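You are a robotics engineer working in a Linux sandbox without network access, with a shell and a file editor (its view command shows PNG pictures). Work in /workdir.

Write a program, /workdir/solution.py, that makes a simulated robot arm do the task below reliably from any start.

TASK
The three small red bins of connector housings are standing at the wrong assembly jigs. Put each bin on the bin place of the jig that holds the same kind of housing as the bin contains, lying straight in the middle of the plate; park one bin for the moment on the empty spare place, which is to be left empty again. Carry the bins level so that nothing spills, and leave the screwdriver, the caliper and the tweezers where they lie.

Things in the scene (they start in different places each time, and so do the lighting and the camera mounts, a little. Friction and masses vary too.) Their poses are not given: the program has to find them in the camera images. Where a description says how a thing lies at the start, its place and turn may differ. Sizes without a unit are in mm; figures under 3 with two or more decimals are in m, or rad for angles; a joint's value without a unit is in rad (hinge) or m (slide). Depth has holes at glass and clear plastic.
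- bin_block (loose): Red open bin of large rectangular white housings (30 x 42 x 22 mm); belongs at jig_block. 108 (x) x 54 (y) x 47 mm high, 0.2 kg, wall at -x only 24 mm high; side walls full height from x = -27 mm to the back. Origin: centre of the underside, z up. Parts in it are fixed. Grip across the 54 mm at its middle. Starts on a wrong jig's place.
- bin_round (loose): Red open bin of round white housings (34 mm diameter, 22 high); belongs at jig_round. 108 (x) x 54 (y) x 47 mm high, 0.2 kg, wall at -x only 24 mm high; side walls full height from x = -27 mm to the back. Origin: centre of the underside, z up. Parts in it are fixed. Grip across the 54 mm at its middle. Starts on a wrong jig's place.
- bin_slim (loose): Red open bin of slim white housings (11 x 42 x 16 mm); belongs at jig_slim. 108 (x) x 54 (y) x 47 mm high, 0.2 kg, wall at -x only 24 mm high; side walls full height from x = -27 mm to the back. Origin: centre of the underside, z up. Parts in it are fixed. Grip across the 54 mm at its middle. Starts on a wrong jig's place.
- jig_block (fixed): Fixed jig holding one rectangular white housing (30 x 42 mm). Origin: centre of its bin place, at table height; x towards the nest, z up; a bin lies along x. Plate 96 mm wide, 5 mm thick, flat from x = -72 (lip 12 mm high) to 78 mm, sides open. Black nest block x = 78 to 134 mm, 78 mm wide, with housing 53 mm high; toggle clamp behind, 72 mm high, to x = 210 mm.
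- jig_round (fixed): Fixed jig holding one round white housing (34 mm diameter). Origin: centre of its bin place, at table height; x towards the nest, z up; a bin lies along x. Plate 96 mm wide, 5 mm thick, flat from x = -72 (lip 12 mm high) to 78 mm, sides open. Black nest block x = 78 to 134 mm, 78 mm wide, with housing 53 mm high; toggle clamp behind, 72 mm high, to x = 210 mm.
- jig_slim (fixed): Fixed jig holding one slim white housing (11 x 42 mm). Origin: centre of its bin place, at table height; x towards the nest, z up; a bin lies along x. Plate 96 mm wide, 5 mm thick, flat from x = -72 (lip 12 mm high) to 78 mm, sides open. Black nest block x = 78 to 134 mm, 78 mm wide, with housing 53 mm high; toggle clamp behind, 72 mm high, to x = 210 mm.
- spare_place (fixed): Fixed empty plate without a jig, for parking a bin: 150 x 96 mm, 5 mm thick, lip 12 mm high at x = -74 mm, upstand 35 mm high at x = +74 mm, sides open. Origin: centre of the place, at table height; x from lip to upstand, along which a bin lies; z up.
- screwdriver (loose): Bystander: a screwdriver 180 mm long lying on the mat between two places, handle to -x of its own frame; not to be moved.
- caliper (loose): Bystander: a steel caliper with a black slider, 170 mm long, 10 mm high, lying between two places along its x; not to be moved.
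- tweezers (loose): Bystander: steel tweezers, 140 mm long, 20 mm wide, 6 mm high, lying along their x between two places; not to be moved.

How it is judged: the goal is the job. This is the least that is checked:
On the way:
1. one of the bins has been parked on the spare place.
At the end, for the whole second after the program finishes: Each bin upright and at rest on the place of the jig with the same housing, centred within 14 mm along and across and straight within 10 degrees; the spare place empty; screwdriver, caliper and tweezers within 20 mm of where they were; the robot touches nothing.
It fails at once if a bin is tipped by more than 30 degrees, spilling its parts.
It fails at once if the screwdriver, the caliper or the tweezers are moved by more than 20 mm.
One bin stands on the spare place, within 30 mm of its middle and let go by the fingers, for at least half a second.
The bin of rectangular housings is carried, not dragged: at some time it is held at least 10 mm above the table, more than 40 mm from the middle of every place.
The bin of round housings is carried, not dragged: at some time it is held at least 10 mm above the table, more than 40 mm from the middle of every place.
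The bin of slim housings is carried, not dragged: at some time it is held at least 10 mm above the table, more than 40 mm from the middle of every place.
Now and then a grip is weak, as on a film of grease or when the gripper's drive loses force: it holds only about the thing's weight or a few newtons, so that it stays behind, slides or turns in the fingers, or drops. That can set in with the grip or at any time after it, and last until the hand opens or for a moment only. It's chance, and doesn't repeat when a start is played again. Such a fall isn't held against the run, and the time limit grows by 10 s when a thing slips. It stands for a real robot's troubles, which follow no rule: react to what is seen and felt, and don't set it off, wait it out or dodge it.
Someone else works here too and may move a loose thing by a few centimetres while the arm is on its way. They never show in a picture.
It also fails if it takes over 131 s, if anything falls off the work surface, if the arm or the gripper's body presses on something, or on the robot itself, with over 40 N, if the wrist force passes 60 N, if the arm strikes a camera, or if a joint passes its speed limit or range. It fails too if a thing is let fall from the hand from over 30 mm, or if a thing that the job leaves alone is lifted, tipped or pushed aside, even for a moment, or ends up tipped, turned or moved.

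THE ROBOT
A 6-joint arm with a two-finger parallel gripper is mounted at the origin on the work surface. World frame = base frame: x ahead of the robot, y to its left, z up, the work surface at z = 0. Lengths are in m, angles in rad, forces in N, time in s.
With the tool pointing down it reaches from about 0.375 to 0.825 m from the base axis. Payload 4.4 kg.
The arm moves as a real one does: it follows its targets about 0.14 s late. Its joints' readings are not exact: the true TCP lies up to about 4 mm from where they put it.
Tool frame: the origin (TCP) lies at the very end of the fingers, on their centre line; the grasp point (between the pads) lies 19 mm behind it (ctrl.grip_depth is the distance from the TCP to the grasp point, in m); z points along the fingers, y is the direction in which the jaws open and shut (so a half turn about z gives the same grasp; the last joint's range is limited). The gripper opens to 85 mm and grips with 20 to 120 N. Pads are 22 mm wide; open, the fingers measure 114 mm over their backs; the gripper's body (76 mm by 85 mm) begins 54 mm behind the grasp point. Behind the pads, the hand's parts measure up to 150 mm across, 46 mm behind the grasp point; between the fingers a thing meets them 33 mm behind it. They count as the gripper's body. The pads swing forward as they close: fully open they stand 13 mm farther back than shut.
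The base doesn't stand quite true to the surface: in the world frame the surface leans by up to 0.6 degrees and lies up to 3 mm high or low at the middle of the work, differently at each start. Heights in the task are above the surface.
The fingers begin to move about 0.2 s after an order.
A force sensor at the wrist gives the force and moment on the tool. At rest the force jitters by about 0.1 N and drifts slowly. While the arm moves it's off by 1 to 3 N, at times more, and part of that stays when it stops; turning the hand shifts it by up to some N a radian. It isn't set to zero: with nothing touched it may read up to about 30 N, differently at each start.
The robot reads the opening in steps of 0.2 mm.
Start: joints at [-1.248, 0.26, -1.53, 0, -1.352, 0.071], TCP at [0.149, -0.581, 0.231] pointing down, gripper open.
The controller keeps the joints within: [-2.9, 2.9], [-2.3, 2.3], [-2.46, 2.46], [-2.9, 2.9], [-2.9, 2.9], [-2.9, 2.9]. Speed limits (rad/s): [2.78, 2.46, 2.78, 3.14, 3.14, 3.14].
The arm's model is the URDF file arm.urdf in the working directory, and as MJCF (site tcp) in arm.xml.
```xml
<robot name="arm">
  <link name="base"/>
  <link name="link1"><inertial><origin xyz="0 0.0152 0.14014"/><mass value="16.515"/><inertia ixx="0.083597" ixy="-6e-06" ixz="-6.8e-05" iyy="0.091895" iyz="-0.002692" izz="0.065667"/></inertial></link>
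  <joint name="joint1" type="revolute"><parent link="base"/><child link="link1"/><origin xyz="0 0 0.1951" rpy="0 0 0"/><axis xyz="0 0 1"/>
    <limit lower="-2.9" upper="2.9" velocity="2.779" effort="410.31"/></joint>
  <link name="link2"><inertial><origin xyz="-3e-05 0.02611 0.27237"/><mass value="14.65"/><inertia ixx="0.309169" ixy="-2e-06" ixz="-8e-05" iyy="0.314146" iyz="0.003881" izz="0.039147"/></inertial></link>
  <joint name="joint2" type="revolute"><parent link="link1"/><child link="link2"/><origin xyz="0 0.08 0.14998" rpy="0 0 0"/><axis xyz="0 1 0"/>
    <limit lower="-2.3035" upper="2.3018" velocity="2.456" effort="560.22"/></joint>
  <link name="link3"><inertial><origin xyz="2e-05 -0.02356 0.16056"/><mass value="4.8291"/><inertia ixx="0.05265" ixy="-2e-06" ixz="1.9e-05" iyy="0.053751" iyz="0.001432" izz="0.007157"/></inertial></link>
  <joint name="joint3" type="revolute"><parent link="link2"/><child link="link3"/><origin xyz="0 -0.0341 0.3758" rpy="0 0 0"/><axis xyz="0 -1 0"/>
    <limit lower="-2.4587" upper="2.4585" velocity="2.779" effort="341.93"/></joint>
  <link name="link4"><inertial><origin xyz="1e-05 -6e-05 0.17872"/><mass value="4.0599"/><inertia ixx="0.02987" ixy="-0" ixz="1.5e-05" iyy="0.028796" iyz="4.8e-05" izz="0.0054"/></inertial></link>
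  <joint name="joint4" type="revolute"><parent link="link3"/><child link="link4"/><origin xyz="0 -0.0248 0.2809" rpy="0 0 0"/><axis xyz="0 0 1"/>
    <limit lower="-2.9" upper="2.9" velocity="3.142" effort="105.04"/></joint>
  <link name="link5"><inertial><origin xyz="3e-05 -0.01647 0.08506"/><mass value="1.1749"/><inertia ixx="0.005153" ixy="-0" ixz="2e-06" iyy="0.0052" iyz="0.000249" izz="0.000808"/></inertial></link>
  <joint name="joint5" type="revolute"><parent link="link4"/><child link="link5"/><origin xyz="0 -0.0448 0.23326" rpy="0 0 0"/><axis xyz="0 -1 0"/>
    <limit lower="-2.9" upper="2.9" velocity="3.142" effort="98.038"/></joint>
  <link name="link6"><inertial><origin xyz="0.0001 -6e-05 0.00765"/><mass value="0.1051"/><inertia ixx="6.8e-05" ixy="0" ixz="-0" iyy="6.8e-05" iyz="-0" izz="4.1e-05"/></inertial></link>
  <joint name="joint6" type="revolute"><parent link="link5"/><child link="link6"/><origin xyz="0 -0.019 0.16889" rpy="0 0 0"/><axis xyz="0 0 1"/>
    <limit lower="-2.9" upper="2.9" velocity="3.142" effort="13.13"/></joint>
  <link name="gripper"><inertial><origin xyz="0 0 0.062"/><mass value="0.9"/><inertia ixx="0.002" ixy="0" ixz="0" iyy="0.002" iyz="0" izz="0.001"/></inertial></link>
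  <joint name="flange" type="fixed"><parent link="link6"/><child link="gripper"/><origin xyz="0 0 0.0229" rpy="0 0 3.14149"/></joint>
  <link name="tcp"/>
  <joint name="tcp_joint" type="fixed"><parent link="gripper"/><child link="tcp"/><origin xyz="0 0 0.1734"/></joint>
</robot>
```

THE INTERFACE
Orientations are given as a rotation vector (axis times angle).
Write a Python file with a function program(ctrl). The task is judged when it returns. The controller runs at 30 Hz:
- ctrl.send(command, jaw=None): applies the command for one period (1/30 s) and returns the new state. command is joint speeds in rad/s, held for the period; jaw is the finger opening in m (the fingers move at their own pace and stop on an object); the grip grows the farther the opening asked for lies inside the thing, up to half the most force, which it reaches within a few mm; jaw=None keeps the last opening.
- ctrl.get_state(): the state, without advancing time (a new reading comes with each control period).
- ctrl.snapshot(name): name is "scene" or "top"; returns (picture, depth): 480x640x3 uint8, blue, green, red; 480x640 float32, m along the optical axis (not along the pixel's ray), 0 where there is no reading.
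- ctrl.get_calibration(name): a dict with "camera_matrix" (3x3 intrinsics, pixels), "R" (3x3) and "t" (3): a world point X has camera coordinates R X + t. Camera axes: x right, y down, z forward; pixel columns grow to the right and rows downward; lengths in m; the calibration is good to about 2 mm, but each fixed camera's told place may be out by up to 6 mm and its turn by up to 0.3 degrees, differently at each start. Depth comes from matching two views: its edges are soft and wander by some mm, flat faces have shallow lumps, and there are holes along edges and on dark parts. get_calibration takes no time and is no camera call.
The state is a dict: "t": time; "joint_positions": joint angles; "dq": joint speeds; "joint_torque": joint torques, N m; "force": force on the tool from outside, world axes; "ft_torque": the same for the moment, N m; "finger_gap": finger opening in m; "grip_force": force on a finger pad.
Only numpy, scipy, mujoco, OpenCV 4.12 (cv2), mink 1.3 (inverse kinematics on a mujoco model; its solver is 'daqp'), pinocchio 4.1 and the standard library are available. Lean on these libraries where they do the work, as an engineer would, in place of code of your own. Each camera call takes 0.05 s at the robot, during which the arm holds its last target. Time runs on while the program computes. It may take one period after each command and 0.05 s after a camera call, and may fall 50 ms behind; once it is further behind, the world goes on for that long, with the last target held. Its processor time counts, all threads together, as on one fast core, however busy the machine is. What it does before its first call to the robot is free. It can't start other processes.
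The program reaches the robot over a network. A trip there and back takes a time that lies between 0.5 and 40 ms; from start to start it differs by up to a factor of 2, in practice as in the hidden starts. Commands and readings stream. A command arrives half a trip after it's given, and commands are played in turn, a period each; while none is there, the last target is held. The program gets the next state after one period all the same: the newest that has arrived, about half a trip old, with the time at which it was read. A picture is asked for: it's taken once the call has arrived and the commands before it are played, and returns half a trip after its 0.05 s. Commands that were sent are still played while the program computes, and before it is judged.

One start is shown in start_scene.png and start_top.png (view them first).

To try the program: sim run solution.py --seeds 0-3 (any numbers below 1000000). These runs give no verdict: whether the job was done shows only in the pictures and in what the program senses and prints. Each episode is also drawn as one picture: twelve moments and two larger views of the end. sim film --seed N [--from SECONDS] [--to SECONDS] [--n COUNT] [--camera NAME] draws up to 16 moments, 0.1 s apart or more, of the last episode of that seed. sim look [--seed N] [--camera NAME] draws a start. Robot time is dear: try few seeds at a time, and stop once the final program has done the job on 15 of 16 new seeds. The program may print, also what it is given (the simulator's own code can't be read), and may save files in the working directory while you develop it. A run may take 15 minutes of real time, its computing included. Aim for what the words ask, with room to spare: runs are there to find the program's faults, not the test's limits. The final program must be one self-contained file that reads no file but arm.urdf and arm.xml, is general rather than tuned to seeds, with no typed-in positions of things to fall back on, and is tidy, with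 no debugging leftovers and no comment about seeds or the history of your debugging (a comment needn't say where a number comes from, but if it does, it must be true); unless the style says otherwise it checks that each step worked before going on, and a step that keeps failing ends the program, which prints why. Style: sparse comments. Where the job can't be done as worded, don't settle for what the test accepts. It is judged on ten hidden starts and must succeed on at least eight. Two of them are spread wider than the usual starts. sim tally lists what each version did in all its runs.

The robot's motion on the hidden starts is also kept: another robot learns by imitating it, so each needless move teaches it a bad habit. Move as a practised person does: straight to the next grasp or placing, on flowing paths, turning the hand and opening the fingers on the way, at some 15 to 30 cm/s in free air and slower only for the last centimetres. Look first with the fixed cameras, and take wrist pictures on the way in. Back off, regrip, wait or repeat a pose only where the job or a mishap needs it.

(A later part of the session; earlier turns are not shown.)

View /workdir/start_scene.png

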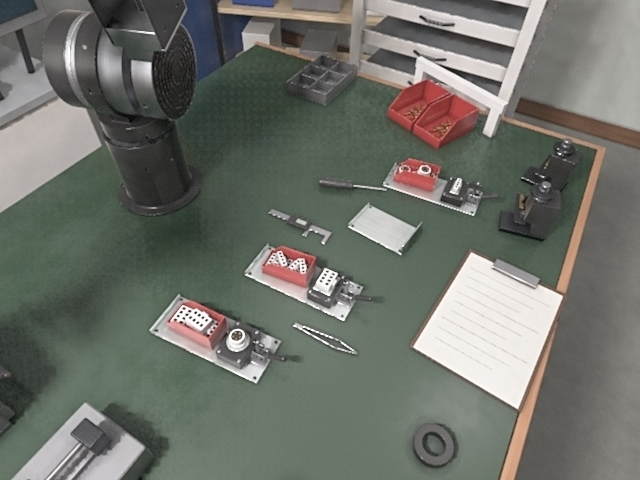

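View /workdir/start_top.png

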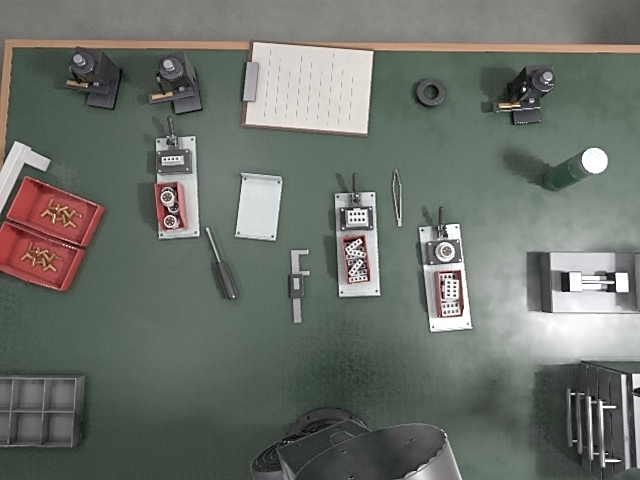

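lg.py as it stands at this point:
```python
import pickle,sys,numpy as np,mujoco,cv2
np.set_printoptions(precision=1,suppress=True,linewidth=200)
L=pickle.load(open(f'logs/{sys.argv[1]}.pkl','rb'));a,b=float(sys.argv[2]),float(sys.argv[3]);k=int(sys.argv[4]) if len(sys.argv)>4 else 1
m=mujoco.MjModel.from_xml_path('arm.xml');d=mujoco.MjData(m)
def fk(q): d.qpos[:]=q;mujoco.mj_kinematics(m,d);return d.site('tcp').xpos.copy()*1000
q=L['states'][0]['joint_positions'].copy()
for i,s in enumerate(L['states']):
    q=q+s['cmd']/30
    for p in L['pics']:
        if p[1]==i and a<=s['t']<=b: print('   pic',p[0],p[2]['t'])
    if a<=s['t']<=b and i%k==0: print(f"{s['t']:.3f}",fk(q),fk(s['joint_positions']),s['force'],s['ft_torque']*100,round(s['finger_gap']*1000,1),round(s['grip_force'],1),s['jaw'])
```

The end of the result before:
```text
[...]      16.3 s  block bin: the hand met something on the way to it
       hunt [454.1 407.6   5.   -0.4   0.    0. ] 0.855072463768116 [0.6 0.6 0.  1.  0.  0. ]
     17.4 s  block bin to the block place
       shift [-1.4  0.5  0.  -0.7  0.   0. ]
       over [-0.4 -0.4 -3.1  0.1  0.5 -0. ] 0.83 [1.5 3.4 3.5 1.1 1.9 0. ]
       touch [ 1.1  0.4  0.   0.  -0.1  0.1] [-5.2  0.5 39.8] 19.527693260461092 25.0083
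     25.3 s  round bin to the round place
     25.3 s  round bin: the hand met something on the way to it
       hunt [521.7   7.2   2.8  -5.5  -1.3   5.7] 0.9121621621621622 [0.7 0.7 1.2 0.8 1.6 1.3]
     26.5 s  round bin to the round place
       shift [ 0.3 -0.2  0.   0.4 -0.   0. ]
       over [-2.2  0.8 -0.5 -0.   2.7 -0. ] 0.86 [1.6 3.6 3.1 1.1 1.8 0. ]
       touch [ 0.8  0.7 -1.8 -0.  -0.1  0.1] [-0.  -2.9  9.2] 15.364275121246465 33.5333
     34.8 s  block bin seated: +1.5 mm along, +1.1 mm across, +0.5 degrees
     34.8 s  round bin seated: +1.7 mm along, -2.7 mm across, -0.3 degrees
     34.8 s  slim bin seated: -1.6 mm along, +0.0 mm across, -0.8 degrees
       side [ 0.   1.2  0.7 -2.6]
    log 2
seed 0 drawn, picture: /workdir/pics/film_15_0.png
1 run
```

```bash
cd /workdir; python3 lg.py 2 6.3 8.2; python3 lg.py 2 24.2 25.6;python3 lg.py 2 2.6 4.6 2
```

View /workdir/pics/film_15_0.png

```text
6.300 [513.4   3.1  51.5] [511.5   2.5  52.6] [ -2.8   3.9 -14. ] [ 4.7 14.6  3.5] 53.1 65.0 0.046
6.333 [513.4   3.1  50. ] [511.2   2.5  51.3] [ -2.7   4.1 -13.7] [ 3.5 15.4  2.4] 53.1 65.0 0.046
6.367 [513.4   3.2  48.5] [511.5   2.5  50.5] [ -2.4   4.1 -13.7] [ 4.3 14.1  3.1] 53.1 65.0 0.05391201714144512
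6.400 [513.4   3.2  47. ] [512.2   2.6  50.2] [ -2.3   4.1 -13.7] [ 3.4 12.5  3.7] 53.1 65.0 0.05391201714144512
6.433 [513.4   3.2  45.5] [513.    2.6  50.1] [ -2.3   4.1 -13.3] [ 3.  11.3  3.8] 53.1 65.0 0.05391201714144512
6.467 [513.4   3.2  44. ] [513.8   2.7  49.9] [ -2.4   4.  -13.2] [ 4.  11.5  2.6] 53.1 65.0 0.05391201714144512
6.500 [513.4   3.2  42.5] [514.6   2.8  49.6] [ -2.4   4.1 -13.1] [ 4.2 11.8  3.9] 53.1 65.0 0.05391201714144512
6.533 [513.4   3.2  41. ] [515.1   2.8  49.1] [ -2.2   3.9 -12.9] [ 3.3 10.9  3.4] 53.1 65.0 0.05391201714144512
6.567 [513.4   3.2  39.5] [515.5   2.8  48.2] [ -2.3   3.9 -13. ] [ 4.2 10.2  3.3] 53.8 19.7 0.05391201714144512
6.600 [513.4   3.3  38. ] [515.7   2.8  47.1] [ -2.1   3.9 -13.1] [ 3.4 10.5  2.8] 53.9 13.1 0.05391201714144512
6.633 [513.4   3.3  36.5] [515.6   2.8  45.6] [ -2.1   4.2 -13.1] [ 3.6 12.5  2.6] 53.9 12.7 0.05391201714144512
6.667 [513.4   3.3  35.2] [515.4   2.8  43.9] [ -1.6   4.2 -13.1] [ 5.2 10.6  3.7] 53.9 12.7 0.05391201714144512
6.700 [513.4   3.3  34.1] [515.1   2.8  42. ] [ -1.4   4.2 -13. ] [ 5.9 12.   3.2] 53.9 12.6 0.05391201714144512
6.733 [513.4   3.3  33.3] [514.8   2.7  40. ] [ -2.1   4.  -13.3] [ 4.  11.6  2.5] 53.9 12.7 0.05391201714144512
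6.767 [513.4   3.3  32.6] [514.3   2.7  38. ] [ -2.2   4.  -13.6] [ 3.7 12.1  4.3] 53.9 12.7 0.05391201714144512
6.800 [513.4   3.3  32. ] [513.8   2.6  36.1] [ -2.4   4.  -13.7] [ 4.3 13.1  3.8] 53.9 12.7 0.05391201714144512
6.833 [513.4   3.3  31.3] [513.4   2.6  34.4] [ -2.1   4.  -13.6] [ 3.9 12.4  2.6] 53.9 12.7 0.05391201714144512
6.867 [513.4   3.3  30.6] [513.    2.7  33. ] [ -2.3   4.3 -13.4] [ 4.5 14.5  3. ] 53.9 12.7 0.05391201714144512
6.900 [513.4   3.3  30. ] [512.8   2.9  31.8] [ -2.4   4.2 -13. ] [ 4.8 12.9  2.8] 53.9 12.7 0.05391201714144512
6.933 [513.4   3.3  29.3] [512.7   3.   30.9] [ -2.2   4.3 -13.3] [ 4.5 13.3  2.8] 53.9 12.7 0.05391201714144512
6.967 [513.4   3.3  28.6] [512.8   3.1  30.3] [ -2.3   4.1 -13.4] [ 3.5 13.6  3.1] 53.9 12.7 0.05391201714144512
7.000 [513.4   3.3  28. ] [513.    3.2  29.9] [ -2.3   4.3 -13.5] [ 4.6 13.   2.9] 53.9 12.7 0.05391201714144512
7.033 [513.4   3.4  27.3] [513.3   3.3  29.6] [ -2.1   3.9 -13.5] [ 3.1 12.9  3.4] 53.9 12.7 0.05391201714144512
7.067 [513.3   3.4  26.6] [513.6   3.4  29.3] [ -2.3   4.1 -13.3] [ 4.2 11.9  3.7] 53.9 12.7 0.05391201714144512
7.100 [513.3   3.4  26. ] [513.9   3.4  29.1] [ -2.2   4.3 -13.1] [ 4.4 12.2  3.2] 53.9 12.7 0.05391201714144512
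7.133 [513.3   3.4  25.3] [514.2   3.4  28.8] [ -2.3   4.3 -13. ] [ 4.3 11.2  2.8] 53.9 12.7 0.05391201714144512
7.167 [513.3   3.4  24.6] [514.4   3.4  28.4] [ -2.1   4.4 -12.9] [ 4.  11.7  2.9] 53.9 12.7 0.05391201714144512
7.200 [513.3   3.4  24. ] [514.5   3.4  28. ] [ -2.1   4.3 -13.2] [ 4.8 11.7  3.9] 53.9 12.7 0.05391201714144512
7.233 [513.3   3.4  23.3] [514.6   3.5  27.4] [ -2.    4.5 -13.3] [ 3.8 11.   2.4] 53.9 12.7 0.05391201714144512
7.267 [513.3   3.4  22.6] [514.6   3.5  26.8] [ -2.1   4.4 -13.3] [ 5.1 10.6  2.7] 53.9 12.7 0.05391201714144512
7.300 [513.3   3.4  22. ] [514.5   3.4  26.1] [ -2.    4.  -13.4] [ 3.6 12.   3.1] 53.9 12.7 0.05391201714144512
7.333 [513.3   3.4  21.3] [514.4   3.4  25.3] [ -2.    3.9 -13.4] [ 2.9 11.4  3.2] 53.9 12.7 0.05391201714144512
7.367 [513.3   3.4  20.6] [514.3   3.4  24.4] [ -2.    4.2 -13.3] [ 4.2 11.6  2.7] 53.9 12.7 0.05391201714144512
7.400 [513.3   3.4  20. ] [514.1   3.4  23.5] [ -2.1   4.1 -13.1] [ 3.8 11.4  2.3] 53.9 12.7 0.05391201714144512
7.433 [513.3   3.4  19.3] [514.2   3.4  22.9] [-5.1  4.5 18.5] [10.  80.1 16.8] 53.9 14.4 0.05391201714144512
7.467 [514.1   3.4  22.9] [514.1   3.4  22.2] [-3.7  4.3 12. ] [ 3.6 38.6 19.4] 53.9 12.0 0.085
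7.500 [514.1   3.4  22.9] [514.2   3.4  21.6] [-1.6  4.3  9.4] [ 3.1  6.3 18.3] 53.9 10.4 0.085
7.533 [514.1   3.4  22.9] [514.2   3.4  21.3] [1.1 5.  8. ] [ 14.8 -40.   14.7] 53.9 9.7 0.085
7.567 [514.1   3.4  22.9] [514.1   3.4  21.2] [1.3 4.6 5.1] [  9.  -42.9  11. ] 53.9 9.1 0.085
7.600 [514.1   3.4  22.9] [514.1   3.4  21.2] [1.4 4.7 5.7] [ 10.1 -46.7  11.7] 53.9 9.2 0.085
7.633 [514.1   3.4  22.9] [514.1   3.4  21.2] [1.4 4.7 5.8] [ 10.9 -45.6  11.2] 53.9 9.2 0.085
7.667 [514.1   3.4  22.9] [513.9   3.4  21.1] [ -3.3   4.2 -12.3] [ 3.5 20.2  3.2] 56.4 0.0 0.085
7.700 [514.1   3.4  22.9] [514.    3.4  21.1] [ -2.    4.3 -10.8] [ 4.5 10.9  3.3] 61.0 0.0 0.085
7.733 [514.1   3.4  22.9] [514.    3.4  21.2] [ -1.6   4.4 -10.6] [4.7 8.  3.3] 65.7 0.0 0.085
7.767 [514.    3.4  21.2] [514.    3.4  21.1] [ -1.9   4.3 -11. ] [ 4.  10.9  3.6] 70.4 0.0 0.085
7.800 [514.    3.4  21.2] [514.    3.4  21.1] [ -1.9   4.3 -11. ] [ 5.  10.4  2.6] 75.0 0.0 0.085
7.833 [514.    3.4  21.4] [514.    3.4  21.1] [ -1.9   4.3 -10.8] [ 3.5 10.1  3.7] 79.4 0.0 0.085
7.867 [514.    3.4  22. ] [514.    3.4  21.1] [ -1.9   4.2 -10.7] [4.6 9.8 3.5] 83.6 0.0 0.085
7.900 [514.    3.4  23.2] [514.    3.4  21.1] [ -2.    4.3 -10.9] [ 4.2 10.6  2.6] 84.8 0.0 0.085
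7.933 [514.    3.3  25.1] [514.    3.4  21.1] [ -1.8   4.3 -11. ] [ 3.5 10.6  3. ] 85.0 0.0 0.085
7.967 [514.    3.3  27.7] [514.    3.4  21.1] [ -1.9   4.2 -11. ] [4.  9.9 3.6] 85.0 0.0 0.085
8.000 [514.    3.3  31.1] [514.    3.4  21.1] [ -2.    4.3 -11.1] [ 3.6 11.4  2.8] 85.0 0.0 0.085
8.033 [514.    3.3  35.2] [514.    3.4  21.4] [ -1.1   4.2 -11.4] [5.7 3.6 3.4] 85.0 0.0 0.085
8.067 [514.    3.2  40.1] [513.    3.3  22. ] [ -1.8   4.5 -11.5] [3.4 8.3 4.1] 85.0 0.0 0.085
8.100 [514.    3.2  45.4] [511.5   3.2  23.4] [ -2.    4.3 -11.4] [ 4.1 10.5  3.9] 85.0 0.0 0.085
8.133 [514.    3.1  51.2] [510.    3.1  25.6] [ -2.4   3.9 -11.8] [ 3.6 10.4  3.4] 85.0 0.0 0.085
8.167 [514.    3.1  57.2] [508.7   3.   28.7] [ -2.7   4.  -11.6] [ 2.9 10.8  3.3] 85.0 0.0 0.085
8.200 [514.    3.   63.2] [507.6   2.9  32.8] [ -2.7   4.3 -11.5] [ 2.8 10.6  3.4] 85.0 0.0 0.085
24.208 [524.4 244.4  42.3] [526.4 245.6  51.9] [ -1.8   4.4 -12.3] [ 4.9 10.2  3. ] 53.1 63.0 0.053874815215332945
24.242 [524.4 244.5  40.8] [526.5 245.6  50.6] [ -1.3   4.4 -12.2] [ 5.4 10.1  3.2] 53.1 63.0 0.053874815215332945
24.275 [524.4 244.5  39.3] [526.4 245.6  49. ] [ -1.6   4.3 -12.2] [5.  9.6 3.3] 53.1 63.0 0.053874815215332945
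24.308 [524.4 244.5  37.8] [526.2 245.4  47.1] [ -1.8   4.1 -12.4] [ 3.7 10.4  2.7] 53.1 63.0 0.053874815215332945
24.342 [524.4 244.5  36.5] [525.9 245.3  45.1] [ -1.9   4.  -12.1] [ 4.2 10.6  3.3] 53.1 63.0 0.053874815215332945
24.375 [524.4 244.5  35.4] [525.6 245.1  43. ] [ -2.    4.6 -12.5] [ 5.7 10.7  3.8] 53.1 63.0 0.053874815215332945
24.408 [524.4 244.5  34.6] [525.2 244.9  40.9] [ -2.1   4.3 -12.6] [ 4.9 11.1  3.7] 53.8 23.4 0.053874815215332945
24.442 [524.4 244.5  34. ] [524.9 244.7  38.8] [ -2.4   4.  -12.7] [ 5.5 12.2  3.6] 53.9 17.4 0.053874815215332945
24.475 [524.4 244.5  33.3] [524.5 244.5  36.9] [ -2.3   4.3 -12.9] [ 4.7 12.4  3.4] 53.9 16.9 0.053874815215332945
24.508 [524.4 244.5  32.7] [524.2 244.3  35.3] [ -2.3   4.2 -12.9] [ 5.5 11.7  3.8] 53.9 16.9 0.053874815215332945
24.542 [524.4 244.5  32. ] [524.  244.2  34. ] [ -2.2   4.4 -12.7] [ 5.5 11.3  4. ] 53.9 16.9 0.053874815215332945
24.575 [524.4 244.5  31.3] [523.9 244.1  32.9] [ -1.8   4.5 -12.9] [ 5.5 10.6  3.1] 53.9 16.9 0.053874815215332945
24.608 [524.4 244.6  30.7] [523.9 244.1  32.2] [ -1.8   4.6 -12.7] [ 6.  10.1  3.7] 53.9 16.9 0.053874815215332945
24.642 [524.4 244.6  30. ] [524.  244.2  31.7] [ -2.1   4.6 -12.8] [ 5.5 11.7  3.9] 53.9 16.9 0.053874815215332945
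24.675 [524.4 244.6  29.3] [524.3 244.3  31.4] [ -2.1   4.6 -12.5] [ 5.6 11.7  3.8] 53.9 16.9 0.053874815215332945
24.708 [524.4 244.6  28.7] [524.5 244.5  31.2] [ -2.3   4.4 -12.7] [ 5.8 11.5  3.1] 53.9 16.9 0.053874815215332945
24.742 [524.4 244.6  28. ] [524.8 244.6  31. ] [ -2.4   4.3 -12.6] [ 6.3 11.7  3.7] 53.9 16.9 0.053874815215332945
24.775 [524.4 244.6  27.3] [525.  244.7  30.7] [ -2.3   4.5 -12.5] [ 6.3 11.6  4.8] 53.9 16.9 0.053874815215332945
24.808 [524.4 244.6  26.7] [525.3 244.8  30.5] [ -2.3   4.6 -12.6] [ 5.1 10.8  3.5] 53.9 16.9 0.053874815215332945
24.842 [524.4 244.6  26. ] [525.4 244.9  30.1] [ -1.7   4.5 -12.6] [ 6.1 10.9  4.1] 53.9 16.9 0.053874815215332945
24.875 [524.4 244.6  25.3] [525.5 245.   29.6] [ -2.1   4.6 -12.6] [ 4.4 11.3  3.6] 53.9 16.9 0.053874815215332945
24.908 [524.4 244.6  24.7] [525.5 245.   29. ] [ -2.2   4.6 -12.6] [ 4.7 11.8  3.5] 53.9 16.9 0.053874815215332945
24.942 [524.3 244.6  24. ] [525.5 245.   28.3] [ -2.    4.6 -12.8] [ 5.9 11.6  3.9] 53.9 16.9 0.053874815215332945
24.975 [524.3 244.6  23.3] [525.4 244.9  27.5] [ -2.    4.3 -12.7] [ 5.  11.5  3.2] 53.9 16.9 0.053874815215332945
25.008 [524.3 244.6  22.7] [525.5 245.   27. ] [-7.4  5.  27.2] [ 14.5 108.2  29.7] 53.9 19.5 0.053874815215332945
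25.042 [525.5 245.   27. ] [525.5 245.   26.3] [-3.9  4.3 21.9] [ 7.5 48.4 32.3] 53.9 17.8 0.085
25.075 [525.5 245.   27. ] [525.6 245.   25.8] [-2.   3.7 21.6] [-11.1  15.4  31.6] 53.9 17.0 0.085
25.108 [525.5 245.   27. ] [525.6 245.   25.5] [-0.5  5.4 21.5] [ 29.9 -18.2  30.9] 53.9 16.9 0.085
25.142 [525.5 245.   27. ] [525.6 245.   25.5] [-1.   4.8 20.4] [22.2 -8.6 32. ] 53.9 16.7 0.085
25.175 [525.5 245.   27. ] [525.6 245.   25.6] [-1.   4.8 20. ] [23.  -8.  31.4] 53.9 16.7 0.085
25.208 [525.5 245.   27. ] [525.6 245.   25.5] [-0.9  4.9 20. ] [21.  -7.7 31.5] 53.9 16.7 0.085
25.242 [525.5 245.   27. ] [525.3 244.8  25.2] [ -3.7   3.2 -12.9] [-0.7 25.5  4.3] 56.4 0.0 0.085
25.275 [525.5 245.   27. ] [525.4 244.9  25.4] [ -1.7   4.7 -10.1] [7.5 8.7 4.3] 61.0 0.0 0.085
25.308 [525.5 245.   27. ] [525.4 244.9  25.4] [ -1.7   4.5 -10.4] [6.4 9.1 2.9] 65.7 0.0 0.085
25.342 [525.4 244.9  25.4] [525.3 244.9  25.3] [ -2.2   4.2 -11.2] [ 4.8 12.6  3.9] 70.4 0.0 0.085
25.375 [525.4 244.9  25.4] [525.4 244.9  25.4] [ -1.9   4.3 -10.8] [ 4.5 11.4  4.5] 75.0 0.0 0.085
25.408 [525.4 244.9  25.6] [525.4 244.9  25.4] [ -1.9   4.5 -10.9] [ 5.  10.   2.7] 79.4 0.0 0.085
25.442 [525.4 244.9  26.3] [525.4 244.9  25.4] [ -2.    4.4 -10.8] [ 5.6 11.8  3.3] 83.6 0.0 0.085
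25.475 [525.4 244.9  27.5] [525.4 244.9  25.4] [ -1.9   4.4 -10.9] [ 5.  10.7  2.8] 84.8 0.0 0.085
25.508 [525.4 244.9  29.3] [525.4 244.9  25.4] [ -1.9   4.3 -10.8] [ 5.2 10.9  3. ] 85.0 0.0 0.085
25.542 [525.4 244.8  31.9] [525.4 244.9  25.4] [ -1.9   4.4 -10.9] [ 4.9 10.9  3.9] 85.0 0.0 0.085
25.575 [525.4 244.8  35.3] [525.4 244.9  25.4] [ -1.9   4.4 -10.8] [5.  9.9 3.7] 85.0 0.0 0.085
   pic scene 2.65
   pic top 2.7083
2.742 [ 624.6 -334.   103.7] [ 620.4 -333.4  106.6] [ -1.1   5.1 -11.8] [7.9 5.4 4.5] 85.0 0.0 0.085
2.808 [ 625.6 -333.1   95.6] [ 621.6 -333.7  105.2] [ -2.    4.5 -11.2] [ 5.6 11.5  5. ] 85.0 0.0 0.085
2.875 [ 625.3 -332.5   85. ] [ 623.8 -334.5  104.6] [ -2.    4.4 -10.6] [ 6.8 12.3  3.5] 85.0 0.0 0.085
2.942 [ 625.  -331.9   73.1] [ 627.4 -336.   102.6] [ -1.6   4.7 -10.2] [ 4.6 11.8  4.1] 85.0 0.0 0.085
3.008 [ 624.9 -331.7   61.1] [ 631.1 -337.1   97.1] [-2.1  3.6 -9.7] [3.5 9.2 3.9] 85.0 0.0 0.085
3.075 [ 624.8 -331.6   49.2] [ 632.  -336.7   86. ] [-1.3  4.9 -9.5] [4.2 9.6 4.2] 85.0 0.0 0.085
3.142 [ 624.8 -331.5   38.4] [ 629.9 -335.    70.3] [ -1.7   4.4 -10.5] [ 4.7 12.   3.5] 85.0 0.0 0.085
3.208 [ 624.8 -331.4   30. ] [ 626.6 -333.    53.2] [ -2.2   4.  -11.3] [ 6.2 12.5  4. ] 85.0 0.0 0.085
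3.275 [ 624.8 -331.4   24.7] [ 623.7 -331.4   37.9] [ -1.9   4.6 -11.3] [ 6.3 11.8  3. ] 85.0 0.0 0.085
3.342 [ 624.8 -331.4   22.2] [ 622.  -330.5   26.5] [ -2.    4.1 -12.1] [ 6.2 11.7  3.8] 85.0 0.0 0.085
3.408 [ 624.8 -331.4   21.6] [ 621.6 -330.2   19.8] [ -2.5   4.5 -11.8] [ 5.4 10.3  4.2] 85.0 0.0 0.085
3.475 [ 624.8 -331.4   21.6] [ 622.2 -330.4   17.7] [ -2.1   4.7 -11.6] [ 5.9 12.8  3. ] 85.0 0.0 0.046
   pic scene 3.5417
   pic top 3.6
3.667 [ 624.8 -331.4   21.6] [ 623.7 -330.9   18.7] [ -2.    4.5 -11.1] [ 5.  10.4  4. ] 79.4 0.0 0.046
3.733 [ 624.8 -331.4   21.6] [ 624.3 -331.2   19.9] [ -1.9   4.6 -11.1] [ 6.5 10.4  3.9] 70.5 0.0 0.046
3.800 [ 624.8 -331.4   21.6] [ 624.8 -331.4   21.2] [ -1.8   4.4 -10.8] [ 5.1 11.4  4.3] 61.0 0.0 0.046
3.867 [ 624.8 -331.4   21.6] [ 625.4 -331.7   22.4] [ 1.6  4.  -9.4] [ -2.9 -38.6   3.1] 53.1 65.0 0.046
3.933 [ 624.8 -331.4   21.8] [ 625.5 -331.7   22.8] [ -2.4   4.7 -13.9] [ 5.3 15.8  3.6] 53.1 65.0 0.046
4.000 [ 624.8 -331.4   23.4] [ 625.6 -331.7   22.8] [ -2.4   4.8 -14. ] [ 7.3 17.   3.9] 53.1 65.0 0.046
4.067 [ 624.8 -331.4   27.2] [ 625.6 -331.8   22.8] [ -2.    4.7 -13.3] [ 6.2 12.8  3.5] 53.1 65.0 0.046
4.133 [ 624.8 -331.5   33.7] [ 625.8 -331.9   23.4] [ -1.9   4.2 -13.8] [ 5.9 13.1  3.6] 53.1 65.0 0.046
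4.200 [ 624.8 -331.5   42.5] [ 625.8 -331.8   25.6] [ -0.9   4.1 -13.9] [2.2 5.  3. ] 53.1 65.0 0.046
4.267 [ 624.6 -330.8   52.6] [ 623.6 -330.8   30.3] [ -1.8   4.2 -14.1] [ 5.7 13.9  3.6] 53.1 65.0 0.046
4.333 [ 623.6 -327.9   62.7] [ 621.9 -330.    37.7] [ -2.3   4.6 -14.2] [ 6.6 12.6  3.9] 53.1 65.0 0.046
4.400 [ 621.6 -321.8   71.6] [ 621.4 -329.2   47.8] [ -2.8   4.4 -14.2] [ 2.6 16.6  3.6] 53.1 65.0 0.046
4.467 [ 618.3 -312.1   78.1] [ 623.2 -327.7   60.6] [ -2.2   4.6 -14.4] [ 0.2 15.8  3.9] 53.1 65.0 0.046
4.533 [ 613.9 -298.9   82.1] [ 626.2 -324.2   74.1] [ -0.7   3.9 -12.8] [-4.8  5.6  3.4] 53.1 65.0 0.046
4.600 [ 608.5 -283.    83.8] [ 626.4 -316.4   84.1] [ -0.2   3.3 -12.1] [-8.5 -0.2  2.6] 53.1 65.0 0.046
```

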